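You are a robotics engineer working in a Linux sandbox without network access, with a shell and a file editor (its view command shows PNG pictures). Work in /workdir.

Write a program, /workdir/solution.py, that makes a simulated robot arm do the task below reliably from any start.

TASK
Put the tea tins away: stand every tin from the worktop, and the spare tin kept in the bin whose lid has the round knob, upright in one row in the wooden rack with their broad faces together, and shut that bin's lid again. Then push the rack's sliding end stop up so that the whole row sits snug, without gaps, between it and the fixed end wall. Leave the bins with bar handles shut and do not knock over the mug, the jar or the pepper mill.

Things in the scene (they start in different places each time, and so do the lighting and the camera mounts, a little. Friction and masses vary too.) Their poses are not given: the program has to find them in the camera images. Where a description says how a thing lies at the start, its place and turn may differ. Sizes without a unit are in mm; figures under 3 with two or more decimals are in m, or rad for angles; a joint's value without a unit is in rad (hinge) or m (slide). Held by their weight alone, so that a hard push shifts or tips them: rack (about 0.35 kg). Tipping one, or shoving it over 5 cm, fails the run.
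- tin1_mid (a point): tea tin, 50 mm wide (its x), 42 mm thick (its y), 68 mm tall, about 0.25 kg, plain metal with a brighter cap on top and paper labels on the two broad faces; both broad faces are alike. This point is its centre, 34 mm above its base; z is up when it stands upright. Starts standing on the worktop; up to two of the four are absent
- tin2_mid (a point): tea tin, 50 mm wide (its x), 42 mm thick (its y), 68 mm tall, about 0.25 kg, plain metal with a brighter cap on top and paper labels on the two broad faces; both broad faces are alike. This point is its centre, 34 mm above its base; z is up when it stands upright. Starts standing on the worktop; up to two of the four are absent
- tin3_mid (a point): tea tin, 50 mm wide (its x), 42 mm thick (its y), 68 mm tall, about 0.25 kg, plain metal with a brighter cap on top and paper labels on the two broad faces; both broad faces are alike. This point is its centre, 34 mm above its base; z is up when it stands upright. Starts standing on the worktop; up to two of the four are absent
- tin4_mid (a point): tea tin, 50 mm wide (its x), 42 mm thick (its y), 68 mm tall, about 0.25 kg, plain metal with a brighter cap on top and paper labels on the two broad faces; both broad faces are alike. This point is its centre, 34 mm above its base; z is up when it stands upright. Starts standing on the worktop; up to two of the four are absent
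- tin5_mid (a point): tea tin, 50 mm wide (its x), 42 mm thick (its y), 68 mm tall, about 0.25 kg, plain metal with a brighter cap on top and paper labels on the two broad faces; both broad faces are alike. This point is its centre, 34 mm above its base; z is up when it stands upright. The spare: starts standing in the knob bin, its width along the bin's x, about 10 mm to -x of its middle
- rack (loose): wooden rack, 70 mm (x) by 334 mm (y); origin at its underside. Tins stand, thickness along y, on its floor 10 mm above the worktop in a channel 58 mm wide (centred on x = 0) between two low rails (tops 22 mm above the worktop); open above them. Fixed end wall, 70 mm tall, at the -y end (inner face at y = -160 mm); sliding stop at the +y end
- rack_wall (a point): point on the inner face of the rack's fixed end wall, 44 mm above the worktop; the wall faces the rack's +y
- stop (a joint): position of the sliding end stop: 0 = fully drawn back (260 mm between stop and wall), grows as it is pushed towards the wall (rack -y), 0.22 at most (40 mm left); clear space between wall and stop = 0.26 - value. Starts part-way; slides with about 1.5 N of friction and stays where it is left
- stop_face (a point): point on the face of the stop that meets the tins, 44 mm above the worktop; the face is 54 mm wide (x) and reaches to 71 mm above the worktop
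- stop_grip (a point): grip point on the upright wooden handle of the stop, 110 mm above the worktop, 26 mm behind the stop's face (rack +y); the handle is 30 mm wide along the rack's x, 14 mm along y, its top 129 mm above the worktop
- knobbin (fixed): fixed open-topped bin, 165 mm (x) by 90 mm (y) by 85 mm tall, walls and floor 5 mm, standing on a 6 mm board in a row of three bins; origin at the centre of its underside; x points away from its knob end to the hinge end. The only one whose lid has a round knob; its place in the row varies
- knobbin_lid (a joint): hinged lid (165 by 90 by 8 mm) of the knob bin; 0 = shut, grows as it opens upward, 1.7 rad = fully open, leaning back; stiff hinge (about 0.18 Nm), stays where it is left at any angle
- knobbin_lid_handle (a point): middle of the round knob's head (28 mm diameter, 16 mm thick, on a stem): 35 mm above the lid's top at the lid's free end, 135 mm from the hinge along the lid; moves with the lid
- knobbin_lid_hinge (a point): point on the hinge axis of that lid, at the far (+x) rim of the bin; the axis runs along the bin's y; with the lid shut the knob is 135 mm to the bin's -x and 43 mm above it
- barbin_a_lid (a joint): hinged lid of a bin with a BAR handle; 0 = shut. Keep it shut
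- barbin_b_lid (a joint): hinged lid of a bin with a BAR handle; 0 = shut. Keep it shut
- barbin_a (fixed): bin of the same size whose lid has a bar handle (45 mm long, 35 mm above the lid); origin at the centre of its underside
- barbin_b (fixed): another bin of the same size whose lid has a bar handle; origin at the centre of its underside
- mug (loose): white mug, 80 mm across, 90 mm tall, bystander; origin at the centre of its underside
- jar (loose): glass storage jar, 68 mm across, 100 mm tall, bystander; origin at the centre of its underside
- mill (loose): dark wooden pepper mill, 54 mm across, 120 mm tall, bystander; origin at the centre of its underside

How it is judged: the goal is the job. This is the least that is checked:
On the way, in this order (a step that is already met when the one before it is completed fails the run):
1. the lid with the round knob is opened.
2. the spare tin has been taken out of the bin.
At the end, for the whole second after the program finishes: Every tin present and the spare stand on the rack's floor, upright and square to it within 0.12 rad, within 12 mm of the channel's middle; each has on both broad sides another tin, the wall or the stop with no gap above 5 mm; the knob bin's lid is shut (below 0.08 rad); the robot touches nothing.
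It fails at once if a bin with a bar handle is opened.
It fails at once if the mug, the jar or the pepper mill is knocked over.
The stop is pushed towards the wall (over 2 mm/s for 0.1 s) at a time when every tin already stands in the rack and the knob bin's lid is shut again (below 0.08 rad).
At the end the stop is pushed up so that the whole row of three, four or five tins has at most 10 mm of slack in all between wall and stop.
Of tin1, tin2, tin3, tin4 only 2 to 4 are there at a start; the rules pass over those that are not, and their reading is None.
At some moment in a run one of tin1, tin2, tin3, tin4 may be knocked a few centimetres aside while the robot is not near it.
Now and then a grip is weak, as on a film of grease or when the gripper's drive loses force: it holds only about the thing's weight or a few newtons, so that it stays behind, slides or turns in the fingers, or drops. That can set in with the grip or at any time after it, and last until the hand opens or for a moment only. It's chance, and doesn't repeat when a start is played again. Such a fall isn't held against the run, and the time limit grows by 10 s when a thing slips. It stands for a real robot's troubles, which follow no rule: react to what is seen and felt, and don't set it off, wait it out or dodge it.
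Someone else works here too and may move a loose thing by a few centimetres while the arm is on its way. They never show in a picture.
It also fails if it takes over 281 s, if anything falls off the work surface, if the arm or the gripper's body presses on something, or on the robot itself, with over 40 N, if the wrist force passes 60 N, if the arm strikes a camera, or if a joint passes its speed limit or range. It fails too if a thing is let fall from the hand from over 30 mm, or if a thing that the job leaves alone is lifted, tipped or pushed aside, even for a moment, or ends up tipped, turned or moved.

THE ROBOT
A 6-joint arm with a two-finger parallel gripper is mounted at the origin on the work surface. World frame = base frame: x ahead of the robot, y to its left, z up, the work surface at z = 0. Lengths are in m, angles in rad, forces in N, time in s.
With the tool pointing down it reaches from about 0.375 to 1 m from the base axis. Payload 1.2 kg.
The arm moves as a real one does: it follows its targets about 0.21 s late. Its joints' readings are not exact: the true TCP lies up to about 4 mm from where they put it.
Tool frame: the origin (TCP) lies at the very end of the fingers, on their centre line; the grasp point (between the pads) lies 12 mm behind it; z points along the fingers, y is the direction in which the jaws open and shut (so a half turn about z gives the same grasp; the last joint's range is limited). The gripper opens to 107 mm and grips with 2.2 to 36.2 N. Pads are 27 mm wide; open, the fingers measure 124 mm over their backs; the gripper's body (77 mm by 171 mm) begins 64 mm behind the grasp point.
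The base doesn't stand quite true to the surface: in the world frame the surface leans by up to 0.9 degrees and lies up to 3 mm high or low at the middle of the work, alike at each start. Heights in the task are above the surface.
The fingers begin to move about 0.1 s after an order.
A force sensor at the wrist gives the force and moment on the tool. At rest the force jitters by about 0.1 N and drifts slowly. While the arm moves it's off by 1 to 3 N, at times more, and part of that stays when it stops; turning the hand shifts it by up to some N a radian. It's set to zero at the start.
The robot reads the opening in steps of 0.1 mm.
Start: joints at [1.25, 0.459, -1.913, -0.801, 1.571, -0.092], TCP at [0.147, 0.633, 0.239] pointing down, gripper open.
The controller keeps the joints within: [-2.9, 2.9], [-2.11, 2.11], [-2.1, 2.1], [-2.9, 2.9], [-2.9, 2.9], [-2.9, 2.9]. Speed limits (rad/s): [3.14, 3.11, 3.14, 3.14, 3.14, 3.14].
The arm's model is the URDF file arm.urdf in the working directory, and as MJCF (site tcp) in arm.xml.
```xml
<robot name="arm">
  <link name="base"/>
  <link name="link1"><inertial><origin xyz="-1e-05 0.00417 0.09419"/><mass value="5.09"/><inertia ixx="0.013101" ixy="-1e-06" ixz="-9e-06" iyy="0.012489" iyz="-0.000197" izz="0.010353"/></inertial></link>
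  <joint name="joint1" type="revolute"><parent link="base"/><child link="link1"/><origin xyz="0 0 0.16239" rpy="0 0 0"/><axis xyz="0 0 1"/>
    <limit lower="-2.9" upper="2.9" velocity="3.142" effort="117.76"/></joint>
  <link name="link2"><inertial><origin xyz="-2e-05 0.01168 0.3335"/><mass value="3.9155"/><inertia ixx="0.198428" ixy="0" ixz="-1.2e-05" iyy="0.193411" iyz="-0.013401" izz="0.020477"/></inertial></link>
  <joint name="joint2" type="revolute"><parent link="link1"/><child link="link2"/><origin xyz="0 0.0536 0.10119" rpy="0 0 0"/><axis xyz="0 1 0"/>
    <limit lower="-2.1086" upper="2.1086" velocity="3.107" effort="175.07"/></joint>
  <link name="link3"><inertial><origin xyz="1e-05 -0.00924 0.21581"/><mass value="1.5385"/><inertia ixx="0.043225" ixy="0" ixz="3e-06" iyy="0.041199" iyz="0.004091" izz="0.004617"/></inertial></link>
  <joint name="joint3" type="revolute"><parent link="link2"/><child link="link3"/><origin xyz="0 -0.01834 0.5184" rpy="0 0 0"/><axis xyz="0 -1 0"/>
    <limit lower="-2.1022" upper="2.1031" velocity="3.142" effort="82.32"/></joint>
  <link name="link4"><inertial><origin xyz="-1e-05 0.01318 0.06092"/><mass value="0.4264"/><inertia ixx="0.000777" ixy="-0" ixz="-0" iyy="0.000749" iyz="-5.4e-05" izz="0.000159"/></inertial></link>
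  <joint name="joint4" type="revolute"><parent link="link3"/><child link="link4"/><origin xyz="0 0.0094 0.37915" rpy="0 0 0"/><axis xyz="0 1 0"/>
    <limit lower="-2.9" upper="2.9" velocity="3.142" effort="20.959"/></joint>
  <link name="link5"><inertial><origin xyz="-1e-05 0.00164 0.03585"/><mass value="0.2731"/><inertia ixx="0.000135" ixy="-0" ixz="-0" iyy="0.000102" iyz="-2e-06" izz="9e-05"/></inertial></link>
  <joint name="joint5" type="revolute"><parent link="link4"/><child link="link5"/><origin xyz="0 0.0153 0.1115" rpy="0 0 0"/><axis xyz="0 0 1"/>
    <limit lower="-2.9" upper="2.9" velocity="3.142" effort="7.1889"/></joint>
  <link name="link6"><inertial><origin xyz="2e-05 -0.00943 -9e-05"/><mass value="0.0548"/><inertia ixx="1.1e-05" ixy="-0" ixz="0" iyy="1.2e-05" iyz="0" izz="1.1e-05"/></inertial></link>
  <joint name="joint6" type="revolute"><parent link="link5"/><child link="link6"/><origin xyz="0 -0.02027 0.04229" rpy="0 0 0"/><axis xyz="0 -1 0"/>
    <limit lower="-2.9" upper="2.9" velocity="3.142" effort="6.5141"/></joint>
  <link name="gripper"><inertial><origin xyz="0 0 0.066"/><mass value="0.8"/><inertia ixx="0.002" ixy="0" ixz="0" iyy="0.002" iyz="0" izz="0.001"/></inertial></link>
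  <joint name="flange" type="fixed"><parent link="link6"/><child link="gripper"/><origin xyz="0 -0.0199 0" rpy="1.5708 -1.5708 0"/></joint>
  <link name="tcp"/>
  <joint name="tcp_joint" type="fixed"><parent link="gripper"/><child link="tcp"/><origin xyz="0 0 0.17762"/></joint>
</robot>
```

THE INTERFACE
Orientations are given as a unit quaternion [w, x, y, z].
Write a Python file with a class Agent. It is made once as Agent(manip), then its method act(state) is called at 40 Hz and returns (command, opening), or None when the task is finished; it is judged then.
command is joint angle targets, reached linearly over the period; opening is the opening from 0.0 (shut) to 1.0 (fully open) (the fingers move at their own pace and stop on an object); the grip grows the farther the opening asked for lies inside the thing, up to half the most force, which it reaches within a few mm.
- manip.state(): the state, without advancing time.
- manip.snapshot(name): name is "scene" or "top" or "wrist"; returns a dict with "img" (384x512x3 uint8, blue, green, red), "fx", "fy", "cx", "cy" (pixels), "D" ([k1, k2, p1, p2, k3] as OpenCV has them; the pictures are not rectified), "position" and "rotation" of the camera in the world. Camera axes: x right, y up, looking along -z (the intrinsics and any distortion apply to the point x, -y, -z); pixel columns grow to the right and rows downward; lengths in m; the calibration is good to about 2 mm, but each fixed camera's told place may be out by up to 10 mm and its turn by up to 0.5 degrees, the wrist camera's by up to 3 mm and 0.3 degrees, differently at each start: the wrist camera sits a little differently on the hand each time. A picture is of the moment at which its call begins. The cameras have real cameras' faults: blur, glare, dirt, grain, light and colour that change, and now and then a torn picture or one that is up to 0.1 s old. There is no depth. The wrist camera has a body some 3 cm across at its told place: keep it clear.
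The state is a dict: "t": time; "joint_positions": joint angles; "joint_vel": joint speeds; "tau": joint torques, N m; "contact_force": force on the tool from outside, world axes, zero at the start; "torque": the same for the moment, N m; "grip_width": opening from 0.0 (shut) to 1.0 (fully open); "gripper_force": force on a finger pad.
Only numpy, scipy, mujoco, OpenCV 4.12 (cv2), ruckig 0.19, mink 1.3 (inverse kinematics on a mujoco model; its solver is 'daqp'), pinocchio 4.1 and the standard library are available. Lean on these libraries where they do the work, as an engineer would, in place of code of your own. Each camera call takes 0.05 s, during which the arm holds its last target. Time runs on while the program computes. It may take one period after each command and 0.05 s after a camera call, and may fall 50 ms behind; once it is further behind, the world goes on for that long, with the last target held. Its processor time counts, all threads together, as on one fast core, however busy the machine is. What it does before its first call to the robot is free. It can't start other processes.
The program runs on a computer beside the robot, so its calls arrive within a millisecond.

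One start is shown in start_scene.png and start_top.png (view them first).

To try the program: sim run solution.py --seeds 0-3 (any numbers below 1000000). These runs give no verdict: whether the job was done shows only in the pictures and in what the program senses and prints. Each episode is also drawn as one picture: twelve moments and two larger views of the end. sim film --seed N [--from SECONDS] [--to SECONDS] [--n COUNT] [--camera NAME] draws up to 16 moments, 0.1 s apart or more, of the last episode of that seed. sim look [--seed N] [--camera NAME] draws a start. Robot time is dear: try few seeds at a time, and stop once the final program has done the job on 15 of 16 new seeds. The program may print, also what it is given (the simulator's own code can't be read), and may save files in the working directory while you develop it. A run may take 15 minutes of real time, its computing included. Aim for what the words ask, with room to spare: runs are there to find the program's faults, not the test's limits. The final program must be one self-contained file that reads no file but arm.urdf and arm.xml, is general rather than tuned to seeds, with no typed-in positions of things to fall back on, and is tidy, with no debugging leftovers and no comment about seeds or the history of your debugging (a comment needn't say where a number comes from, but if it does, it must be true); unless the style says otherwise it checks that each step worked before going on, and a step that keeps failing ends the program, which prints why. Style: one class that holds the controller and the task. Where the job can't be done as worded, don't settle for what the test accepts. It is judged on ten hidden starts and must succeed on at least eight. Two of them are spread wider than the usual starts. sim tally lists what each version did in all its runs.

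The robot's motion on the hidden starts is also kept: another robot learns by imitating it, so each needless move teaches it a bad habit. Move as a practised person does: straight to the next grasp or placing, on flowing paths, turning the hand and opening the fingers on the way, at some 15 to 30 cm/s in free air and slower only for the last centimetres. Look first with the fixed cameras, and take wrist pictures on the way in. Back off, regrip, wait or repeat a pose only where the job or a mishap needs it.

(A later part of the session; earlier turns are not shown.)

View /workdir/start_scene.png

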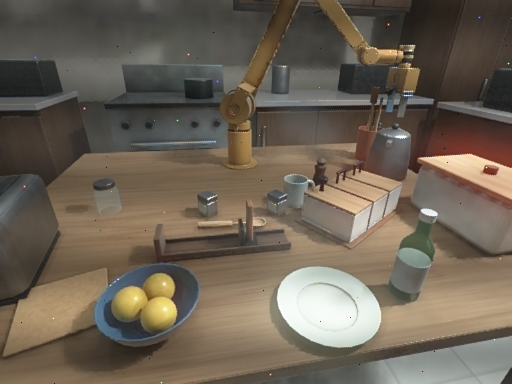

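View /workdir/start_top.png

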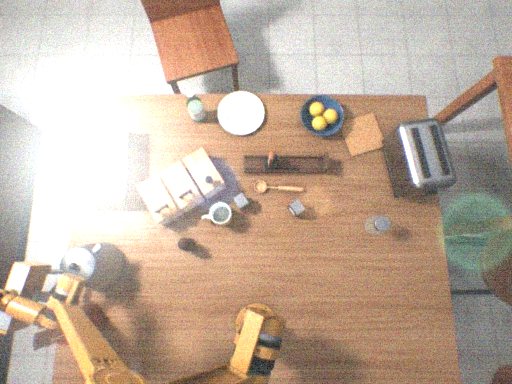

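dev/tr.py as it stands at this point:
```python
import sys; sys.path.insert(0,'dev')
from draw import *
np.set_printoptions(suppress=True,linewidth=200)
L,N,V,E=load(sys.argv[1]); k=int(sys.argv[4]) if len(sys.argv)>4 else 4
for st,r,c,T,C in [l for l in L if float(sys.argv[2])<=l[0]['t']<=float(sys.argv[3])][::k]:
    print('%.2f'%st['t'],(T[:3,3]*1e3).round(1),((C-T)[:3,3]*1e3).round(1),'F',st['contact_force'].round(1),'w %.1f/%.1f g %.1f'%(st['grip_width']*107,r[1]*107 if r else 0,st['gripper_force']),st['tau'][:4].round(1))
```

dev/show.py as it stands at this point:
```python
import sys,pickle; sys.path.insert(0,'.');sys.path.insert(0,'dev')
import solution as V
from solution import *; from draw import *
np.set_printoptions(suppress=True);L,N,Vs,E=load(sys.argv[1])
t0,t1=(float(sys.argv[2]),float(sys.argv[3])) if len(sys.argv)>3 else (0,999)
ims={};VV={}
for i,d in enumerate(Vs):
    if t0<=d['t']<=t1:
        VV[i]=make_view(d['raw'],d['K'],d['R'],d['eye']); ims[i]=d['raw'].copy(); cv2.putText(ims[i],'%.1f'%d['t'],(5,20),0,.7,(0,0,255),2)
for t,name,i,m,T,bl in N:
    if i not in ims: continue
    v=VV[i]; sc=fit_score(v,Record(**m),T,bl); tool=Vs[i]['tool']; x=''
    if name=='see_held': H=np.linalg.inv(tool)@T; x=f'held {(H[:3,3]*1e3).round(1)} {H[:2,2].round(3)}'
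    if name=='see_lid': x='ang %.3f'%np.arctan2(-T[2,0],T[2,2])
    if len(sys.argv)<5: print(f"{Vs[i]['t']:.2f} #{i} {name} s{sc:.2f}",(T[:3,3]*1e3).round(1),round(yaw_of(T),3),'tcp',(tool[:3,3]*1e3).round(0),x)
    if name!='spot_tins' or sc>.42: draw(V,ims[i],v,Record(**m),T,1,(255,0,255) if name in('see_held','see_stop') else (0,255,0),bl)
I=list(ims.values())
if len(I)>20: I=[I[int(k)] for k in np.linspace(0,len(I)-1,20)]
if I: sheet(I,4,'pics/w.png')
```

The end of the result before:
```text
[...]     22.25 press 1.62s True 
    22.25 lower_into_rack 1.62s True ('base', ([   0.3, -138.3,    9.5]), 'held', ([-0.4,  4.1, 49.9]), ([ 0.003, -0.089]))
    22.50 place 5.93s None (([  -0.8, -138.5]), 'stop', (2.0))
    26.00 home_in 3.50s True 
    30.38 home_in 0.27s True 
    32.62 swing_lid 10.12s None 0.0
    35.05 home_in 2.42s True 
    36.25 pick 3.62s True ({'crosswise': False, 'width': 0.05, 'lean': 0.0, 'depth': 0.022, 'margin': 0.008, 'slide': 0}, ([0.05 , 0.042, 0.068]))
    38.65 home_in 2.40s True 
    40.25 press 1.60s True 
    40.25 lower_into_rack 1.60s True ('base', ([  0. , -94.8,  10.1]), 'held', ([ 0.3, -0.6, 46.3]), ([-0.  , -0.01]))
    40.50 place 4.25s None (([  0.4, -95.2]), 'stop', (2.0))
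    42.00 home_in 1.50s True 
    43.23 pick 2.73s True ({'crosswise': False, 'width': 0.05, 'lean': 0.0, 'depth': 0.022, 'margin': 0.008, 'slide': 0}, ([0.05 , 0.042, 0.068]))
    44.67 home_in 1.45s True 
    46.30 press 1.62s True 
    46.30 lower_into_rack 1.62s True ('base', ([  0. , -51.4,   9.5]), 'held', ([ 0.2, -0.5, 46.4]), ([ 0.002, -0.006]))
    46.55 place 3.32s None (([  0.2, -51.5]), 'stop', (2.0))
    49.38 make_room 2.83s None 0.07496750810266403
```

```bash
cd /workdir; export OPENBLAS_NUM_THREADS=1; python dev/tr.py 39 7.2 11 6; echo; python dev/tr.py 39 27.6 32.8 6; python dev/show.py 39 29.5 33 q
```

View /workdir/pics/w.png

```text
7.20 [333.6 392.4 123.2] [ 6.   8.2 21.7] F [-5.8  0.8 -3.3] w 27.5/18.0 g 18.1 [ -1.5 -34.9   7.2   2.3]
7.35 [336.6 396.9 136.2] [ 9.6 13.6 26.4] F [-6.7 -1.  -2.2] w 27.5/18.0 g 18.1 [ -1.4 -30.8   8.5   1.7]
7.50 [341.9 405.1 153.3] [12.3 17.5 25.1] F [-8.1 -1.6 -1. ] w 27.5/18.0 g 18.1 [ -1.5 -27.7   9.    1.1]
7.65 [350.4 416.  169.7] [13.  20.4 22.3] F [-1.  -0.9 -0.7] w 32.1/18.0 g 0.0 [  0.8 -26.2   6.7   2.4]
7.80 [360.3 429.  184.9] [13.3 22.8 18. ] F [-1.3 -0.7 -0.5] w 38.2/18.0 g 0.0 [  1.2 -21.6   6.9   2.1]
7.95 [370.2 443.7 198. ] [14.5 24.8 13.1] F [-0.9 -1.4 -0.4] w 38.5/18.0 g 0.0 [  1.  -21.2   7.1   2.1]
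8.10 [380.8 459.6 207.5] [13.5 23.3  8.1] F [-1.1 -1.6  0.4] w 20.7/50.0 g 0.0 [  1.  -22.3   7.3   2. ]
8.25 [390.9 474.8 213.1] [3.4 8.1 2.4] F [-1.1 -1.1 -0.4] w 27.1/50.0 g 0.0 [  0.3 -30.3   4.8   2. ]
8.45 [394.1 481.3 215. ] [0.  1.5 2.2] F [-0.7 -1.4 -0.1] w 49.4/50.0 g 0.0 [  0.8 -27.    6.9   2. ]
8.60 [394.2 482.2 216.4] [-0.9 -0.7 12.4] F [-0.7 -1.2 -0.3] w 50.0/50.0 g 0.0 [  0.8 -32.5   7.4   2.1]
8.75 [393.5 481.6 222.8] [-4.7 -6.9 24.2] F [-1.  -1.4 -0.8] w 50.0/50.0 g 0.0 [  0.1 -36.6   7.5   2.2]
8.95 [389.1 476.1 243.5] [-18.7 -29.2  15.7] F [-0.6 -0.4  0.6] w 50.0/50.0 g 0.0 [ -2.4 -36.    1.9   2. ]
9.20 [368.8 445.  256.7] [-21.8 -33.4 -27.2] F [-1.3 -1.4  1.2] w 50.0/50.0 g 0.0 [ -1.4 -23.8   4.3   1.4]
9.35 [355.2 424.3 244.7] [-10.2 -15.6 -31.6] F [-0.4 -1.5  1.1] w 50.0/50.0 g 0.0 [ -0.7 -16.4   6.5   1.5]
9.50 [347.5 412.7 224.5] [ -2.2  -3.6 -20.5] F [-0.7 -1.6 -0.5] w 50.0/50.0 g 0.0 [ -0.7 -20.8   7.    1.7]
9.65 [345.8 410.1 210.7] [ -0.3  -0.6 -20.3] F [-1.1 -0.8  0.2] w 50.0/50.0 g 0.0 [ -1.1 -22.1   5.3   1.6]
9.80 [345.7 409.8 197.3] [  0.2   0.2 -21.5] F [-0.8 -1.3  0.5] w 50.0/50.0 g 0.0 [ -1.1 -21.9   4.9   1.6]
9.95 [345.9 410.  182.7] [  0.3   0.4 -16.9] F [-0.9 -1.1 -0.4] w 50.0/50.0 g 0.0 [ -0.8 -24.1   4.9   1.7]
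10.10 [346.1 410.2 170.7] [ 0.1  0.3 -8. ] F [-0.4 -1.6 -0.4] w 50.0/50.0 g 0.0 [ -0.5 -26.3   4.9   1.7]
10.25 [346.2 410.3 164.7] [-0.   0.2 -2.1] F [-0.8 -0.9 -0.1] w 50.0/50.0 g 0.0 [ -0.2 -25.9   4.8   1.7]
10.40 [346.4 410.4 163.3] [-0.2  0.1 -0.7] F [-1.  -1.2 -0.1] w 48.5/18.0 g 0.0 [  0.1 -24.    4.6   1.7]
10.55 [345.7 410.9 163.1] [ 0.5 -0.4 -0.4] F [-3.7  1.1  0.2] w 27.4/18.0 g 17.9 [ -1.2 -23.5   5.2   1.5]
10.70 [345.7 410.8 162.9] [0.9 0.4 0.6] F [-4.1  0.4  0.9] w 27.4/18.0 g 18.1 [ -1.  -23.3   5.    1.4]
10.85 [345.7 410.8 163. ] [4.1 5.2 7.4] F [-5.6 -0.3 -1.5] w 27.4/18.0 g 18.1 [ -1.2 -25.    8.3   1.8]
11.00 [347.4 413.4 166.6] [ 9.8 13.6 16.6] F [-7.1 -1.6 -0.9] w 27.4/18.0 g 18.1 [ -1.3 -30.5   9.3   1.2]

27.60 [438.7 554.1 207.4] [ 1.8 -1.3 -0.5] F [-3.6  2.1  3.2] w 27.6/18.0 g 18.1 [ -3.1 -28.9   6.8   1.3]
27.75 [438.7 554.1 207.4] [ 0.3 -3.6  0.7] F [-4.5  2.7  3.2] w 27.6/18.0 g 18.1 [ -3.7 -29.6   6.2   1.2]
27.90 [438.3 553.6 207.6] [ -5.9 -12.9   4.5] F [-1.5  4.9  6.6] w 27.6/18.0 g 18.1 [ -4.9 -34.5   2.4   1.7]
28.05 [434.2 547.2 210.5] [-12.7 -23.1   6. ] F [-0.9  5.5  8.4] w 27.6/18.0 g 18.1 [ -4.5 -33.4   1.1   1.7]
28.20 [425.6 533.9 215.1] [-15.9 -27.7   3.1] F [-1.8  4.4  8.3] w 27.6/18.0 g 18.1 [ -4.3 -29.1   2.3   1.4]
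28.35 [414.6 516.9 218.2] [-16.8 -28.6  -1.6] F [-2.   3.2  7.8] w 27.6/18.0 g 18.1 [ -4.  -26.3   3.1   1.1]
28.50 [403.7 497.8 216.9] [-17.5 -27.   -4.9] F [-0.2 -1.6  0.3] w 36.3/18.0 g 0.0 [ -0.8 -31.    6.1   1.5]
28.65 [392.6 480.1 213. ] [-17.5 -26.1  -8.7] F [ 0.2 -0.1 -1. ] w 38.4/18.0 g 0.7 [ -1.1 -29.7   5.1   2. ]
28.80 [380.9 463.1 207. ] [-16.2 -24.7 -13.4] F [-0.8  0.4  0.9] w 30.0/18.0 g 0.6 [ -2.  -27.7   5.1   1.7]
28.95 [369.9 447.8 199.7] [-14.5 -23.5 -19.3] F [-2.6  0.5 11.5] w 27.0/18.0 g 26.6 [ -2.6 -19.6   2.3   0.8]
29.10 [359.5 431.8 189.2] [-12.3 -19.8 -24.3] F [-5.2 -5.2 14. ] w 27.0/18.0 g 23.1 [ -2.  -17.7   4.4  -1.1]
29.25 [349.6 416.6 175.2] [ -9.2 -14.8 -27.9] F [-8.4 -9.6 14.1] w 27.0/18.0 g 18.1 [ -1.3 -14.2   7.5  -2.5]
29.40 [341.4 404.2 159.3] [ -5.9  -9.6 -29.1] F [-11.2 -14.   14.1] w 27.0/18.0 g 18.1 [ -0.7 -14.3   9.4  -3.5]
29.55 [334.9 394.2 141.9] [ -1.4  -2.8 -21.3] F [-12.6 -17.2  12.9] w 27.0/18.0 g 18.1 [ -0.1 -18.8  11.7  -3.9]
29.70 [331.1 388.5 128.4] [ 2.1  2.4 -9.5] F [-12.6 -18.4   9.9] w 27.0/18.0 g 18.1 [  0.1 -23.8  12.4  -3.6]
29.85 [329.7 386.5 122.4] [ 3.4  4.5 -3.6] F [-12.9 -18.    8.8] w 27.0/50.0 g 18.1 [ -0.  -23.5  12.1  -3.4]
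30.00 [332.  389.3 119.5] [ 1.2  1.7 -0.6] F [-0.7 -1.1 -0.9] w 31.5/50.0 g 0.0 [ -0.1 -23.7   4.8   2.9]
30.25 [333.3 390.8 118.9] [-0.2  0.1  2.8] F [-0.9 -1.1 -0.1] w 49.9/50.0 g 0.0 [ -0.1 -23.9   5.3   2.2]
30.50 [333.  390.7 121.6] [ 0.5  0.8 27.6] F [-1.  -0.9 -0.3] w 50.0/50.0 g 0.0 [  0.  -33.5   5.7   2.4]
30.65 [333.2 391.  137.4] [ 1.5  2.3 25.9] F [-1.1 -1.9 -0.1] w 50.0/50.0 g 0.0 [  0.4 -31.1   5.8   2.2]
30.80 [334.9 392.9 156.9] [ 0.2  1.  -2. ] F [-0.3 -1.2  0.9] w 50.0/50.0 g 0.0 [  1.  -18.1   4.8   1.8]
30.95 [335.4 393.9 158.6] [ -0.3   0.1 -18. ] F [-0.7 -0.8  0.8] w 50.0/50.0 g 0.0 [  0.9 -16.1   3.6   1.4]
31.10 [335.4 394.  146.9] [ -0.2  -0.  -15.5] F [-0.5 -0.9  0.1] w 50.0/50.0 g 0.0 [  1.  -23.7   4.2   1.7]
31.25 [335.1 393.8 135.4] [ 0.1  0.2 -6.5] F [-1.  -1.1 -0. ] w 50.0/50.0 g 0.0 [  1.  -27.    4.3   1.8]
31.40 [335.1 393.9 130.3] [ 0.1  0.1 -1.5] F [-0.7 -1.  -0.3] w 50.0/18.0 g 0.0 [  1.  -25.8   4.1   1.7]
31.55 [335.3 394.1 129.4] [-0.  -0.  -0.6] F [-0.9 -1.3  0.2] w 45.5/18.0 g 0.0 [  1.  -23.8   4.    1.7]
31.70 [334.8 394.4 129.2] [ 0.4 -0.3 -0.3] F [-2.1 -0.7  0.3] w 27.5/18.0 g 18.1 [ -0.3 -23.6   4.2   1.6]
31.85 [334.8 394.3 129.1] [ 0.1 -0.7 -1.5] F [-2.9 -0.2  0.6] w 27.5/18.0 g 18.1 [ -0.2 -23.4   4.2   1.5]
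32.00 [334.6 394.1 128.3] [-0.8 -2.1 -5.8] F [-3.2 -0.   0.9] w 27.5/18.0 g 18.1 [ -1.  -22.    4.1   1.3]
32.15 [333.9 392.9 124.8] [-0.7 -1.9 -5.7] F [-3.  -0.7  1.4] w 27.5/18.0 g 18.1 [ -2.3 -22.6   4.3   1.3]
32.30 [333.1 391.7 120.6] [ 0.1 -0.7 -1.8] F [-3.4 -0.5  1.4] w 27.5/18.0 g 18.1 [ -2.3 -24.8   4.5   1.3]
32.45 [332.8 391.3 119.2] [ 0.3 -0.3 -0.3] F [-4.4 -0.4  1.6] w 27.5/50.0 g 18.1 [ -2.8 -23.8   4.5   1.2]
32.60 [333.8 390.8 118.8] [-0.7  0.2  0.1] F [-0.9 -1.6  0.2] w 44.4/50.0 g 0.0 [ -0.9 -23.9   4.2   1.8]
32.80 [333.8 390.8 118.7] [-0.6  0.1  4.3] F [-0.8 -1.3  0.2] w 51.4/66.0 g 0.0 [ -0.7 -24.9   4.    2.2]
```

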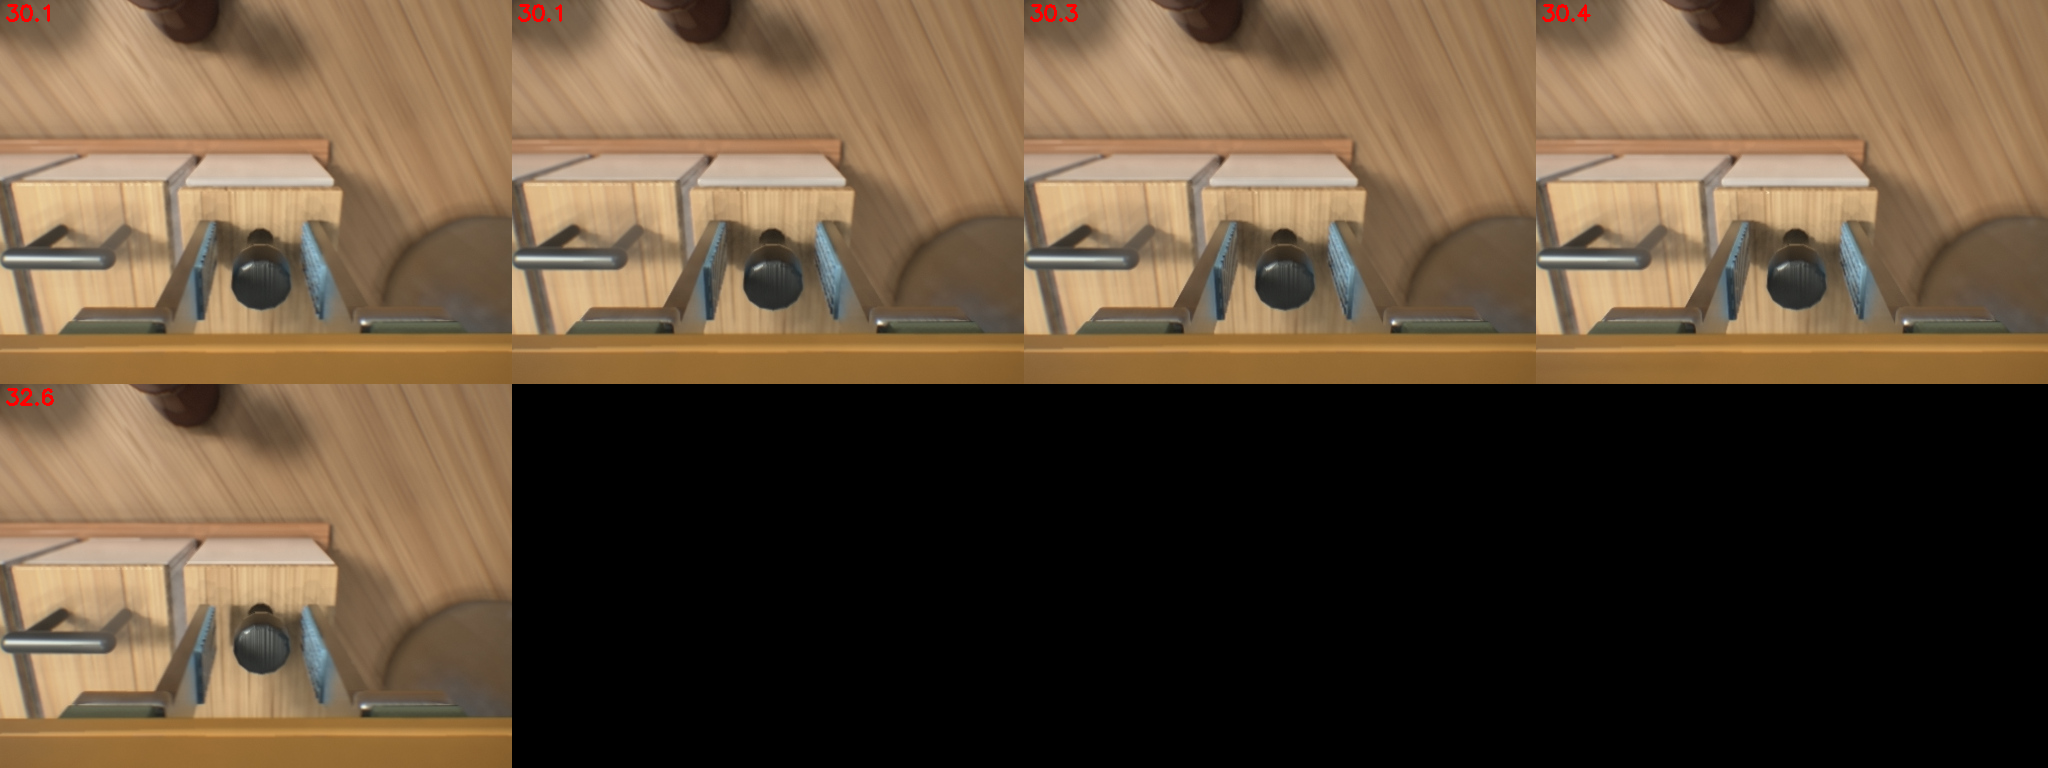

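```bash
cd /workdir; md5sum solution.py; cat > dev/ends.py <<'E'
import sys,glob,cv2,numpy as np,os
I=[]
for s in sys.argv[1:]:
    f=max(glob.glob(f'pics/film_*_{s}.png'),key=os.path.getmtime); im=cv2.imread(f)
    e=np.hstack([im[675:1125],cv2.resize(im[450:675,900:1200],(600,450),interpolation=2)]); cv2.putText(e,s,(10,50),0,1.2,(0,0,255),2); I.append(e)
cv2.imwrite('pics/w.png',np.vstack(I))
E
sim run solution.py --seeds 100-103; python dev/ends.py 100 101 102 103
```

View /workdir/pics/w.png

```text
5b66a3e7b9705a98ec14e0cc5ec8ff67  solution.py
seed 100: ran (55.93 s, 0.15 s of it while the program computed)
  peaks (forces smoothed over 0.04 s; joint_speed as a share of its limit): {'wrist_N': 11.1, 'joint_speed': 0.47}; upsets: ['tin4 knocked at 8.1 s']
  printed:
    Done: 4 tins stand snug in the rack and the lid is shut.
seed 101: ran (52.97 s, 0.22 s of it while the program computed)
  peaks (forces smoothed over 0.04 s; joint_speed as a share of its limit): {'wrist_N': 11.33, 'joint_speed': 0.47}; upsets: ['tin1 knocked at 37.6 s']
  printed:
    Done: 4 tins stand snug in the rack and the lid is shut.
seed 102: ran (71.7 s, 0.15 s of it while the program computed)
  peaks (forces smoothed over 0.04 s; joint_speed as a share of its limit): {'wrist_N': 15.07, 'joint_speed': 0.44}; upsets: ['tin3 knocked at 10.8 s', 'tin1 was moved 26 mm at 17.3 s']
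  printed:
    A tin slipped from the fingers at 36.6 s.
    Done: 5 tins stand snug in the rack and the lid is shut.
seed 103: ran (48.8 s, 0.15 s of it while the program computed)
  peaks (forces smoothed over 0.04 s; joint_speed as a share of its limit): {'wrist_N': 9.71, 'joint_speed': 0.46}; upsets: ['tin2 was moved 18 mm at 6.2 s', 'tin4 knocked at 23.4 s']
  printed:
    Done: 3 tins stand snug in the rack and the lid is shut.
seed 100 drawn, picture: /workdir/pics/film_90_100.png
seed 101 drawn, picture: /workdir/pics/film_90_101.png
seed 102 drawn, picture: /workdir/pics/film_90_102.png
seed 103 drawn, picture: /workdir/pics/film_90_103.png
4 run
```

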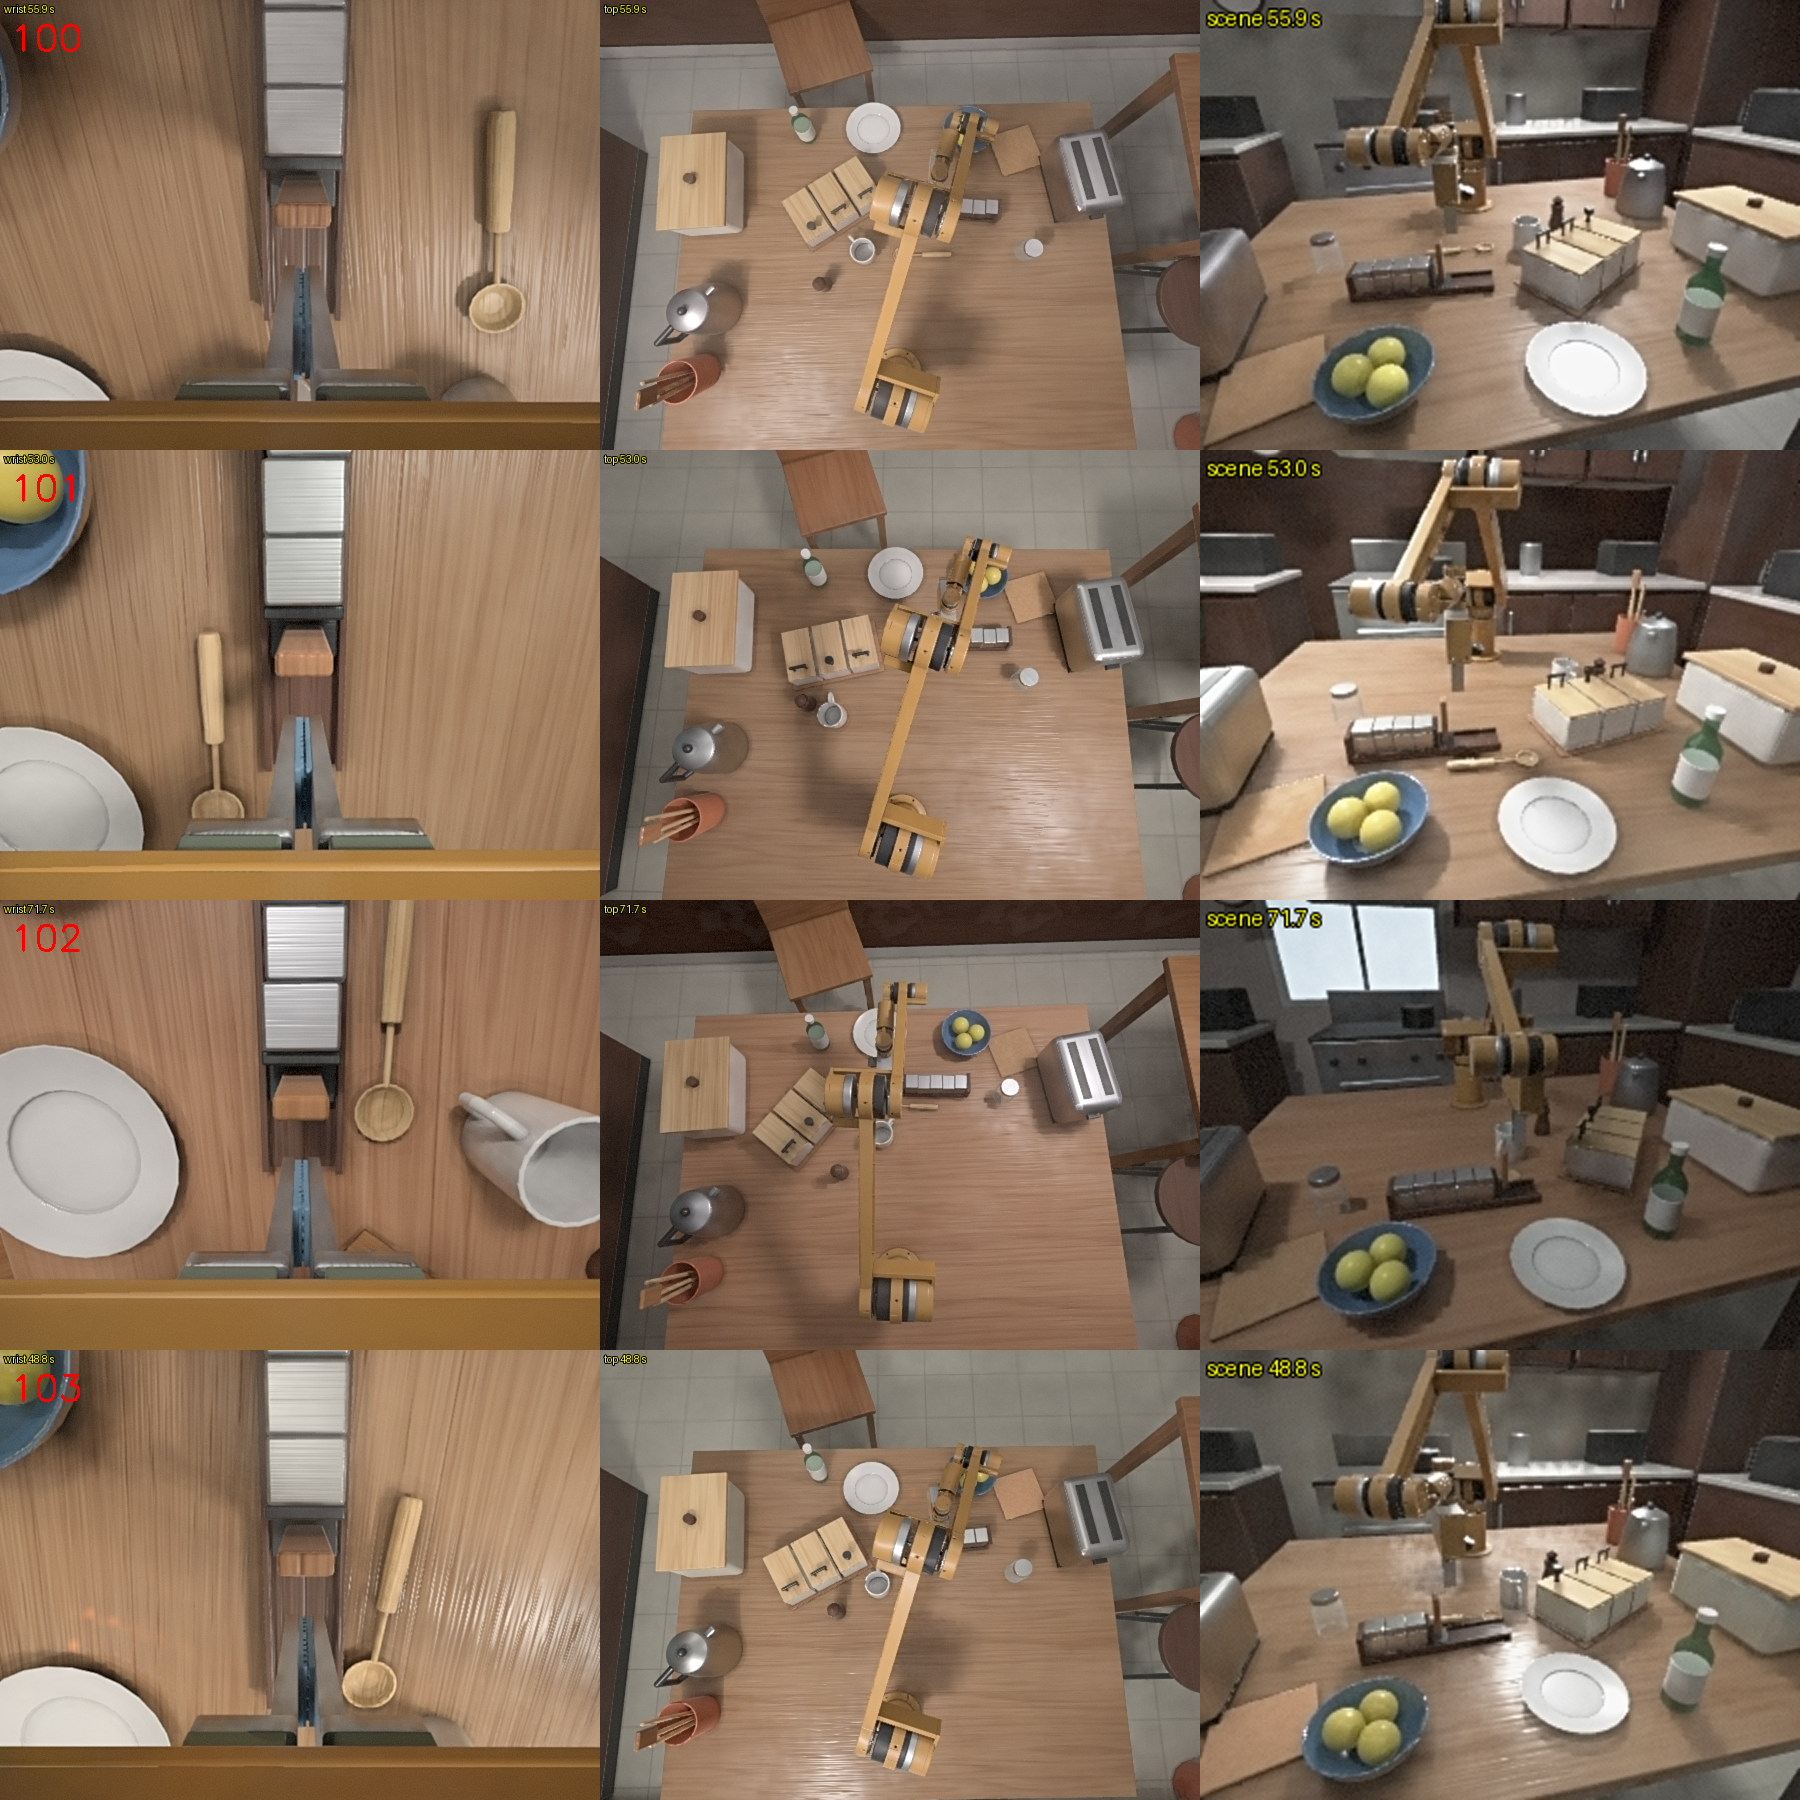

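```bash
cd /workdir; sim run solution.py --seeds 104-107 | grep -v drawn; python dev/ends.py 104 105 106 107
```

View /workdir/pics/w.png

```text
seed 104: ran (48.46 s, 0.26 s of it while the program computed)
  peaks (forces smoothed over 0.04 s; joint_speed as a share of its limit): {'wrist_N': 10.88, 'joint_speed': 0.48}; upsets: ['tin2 knocked at 29.1 s']
  printed:
    Done: 3 tins stand snug in the rack and the lid is shut.
seed 105: ran (65.53 s, 0.26 s of it while the program computed)
  peaks (forces smoothed over 0.04 s; joint_speed as a share of its limit): {'wrist_N': 11.63, 'joint_speed': 0.52}; upsets: ['tin1 was moved 29 mm at 26.4 s', 'tin2 knocked at 29.1 s']
  printed:
    Done: 5 tins stand snug in the rack and the lid is shut.
seed 106: ran (70.14 s, 0.22 s of it while the program computed)
  peaks (forces smoothed over 0.04 s; joint_speed as a share of its limit): {'wrist_N': 10.12, 'joint_speed': 0.53}; upsets: ['tin2 knocked at 45.1 s']
  printed:
    Done: 5 tins stand snug in the rack and the lid is shut.
seed 107: ran (57.78 s, 0.21 s of it while the program computed)
  peaks (forces smoothed over 0.04 s; joint_speed as a share of its limit): {'wrist_N': 10.63, 'joint_speed': 0.43}; upsets: ['tin2 knocked at 52.8 s']
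  printed:
    Done: 4 tins stand snug in the rack and the lid is shut.
4 run
```

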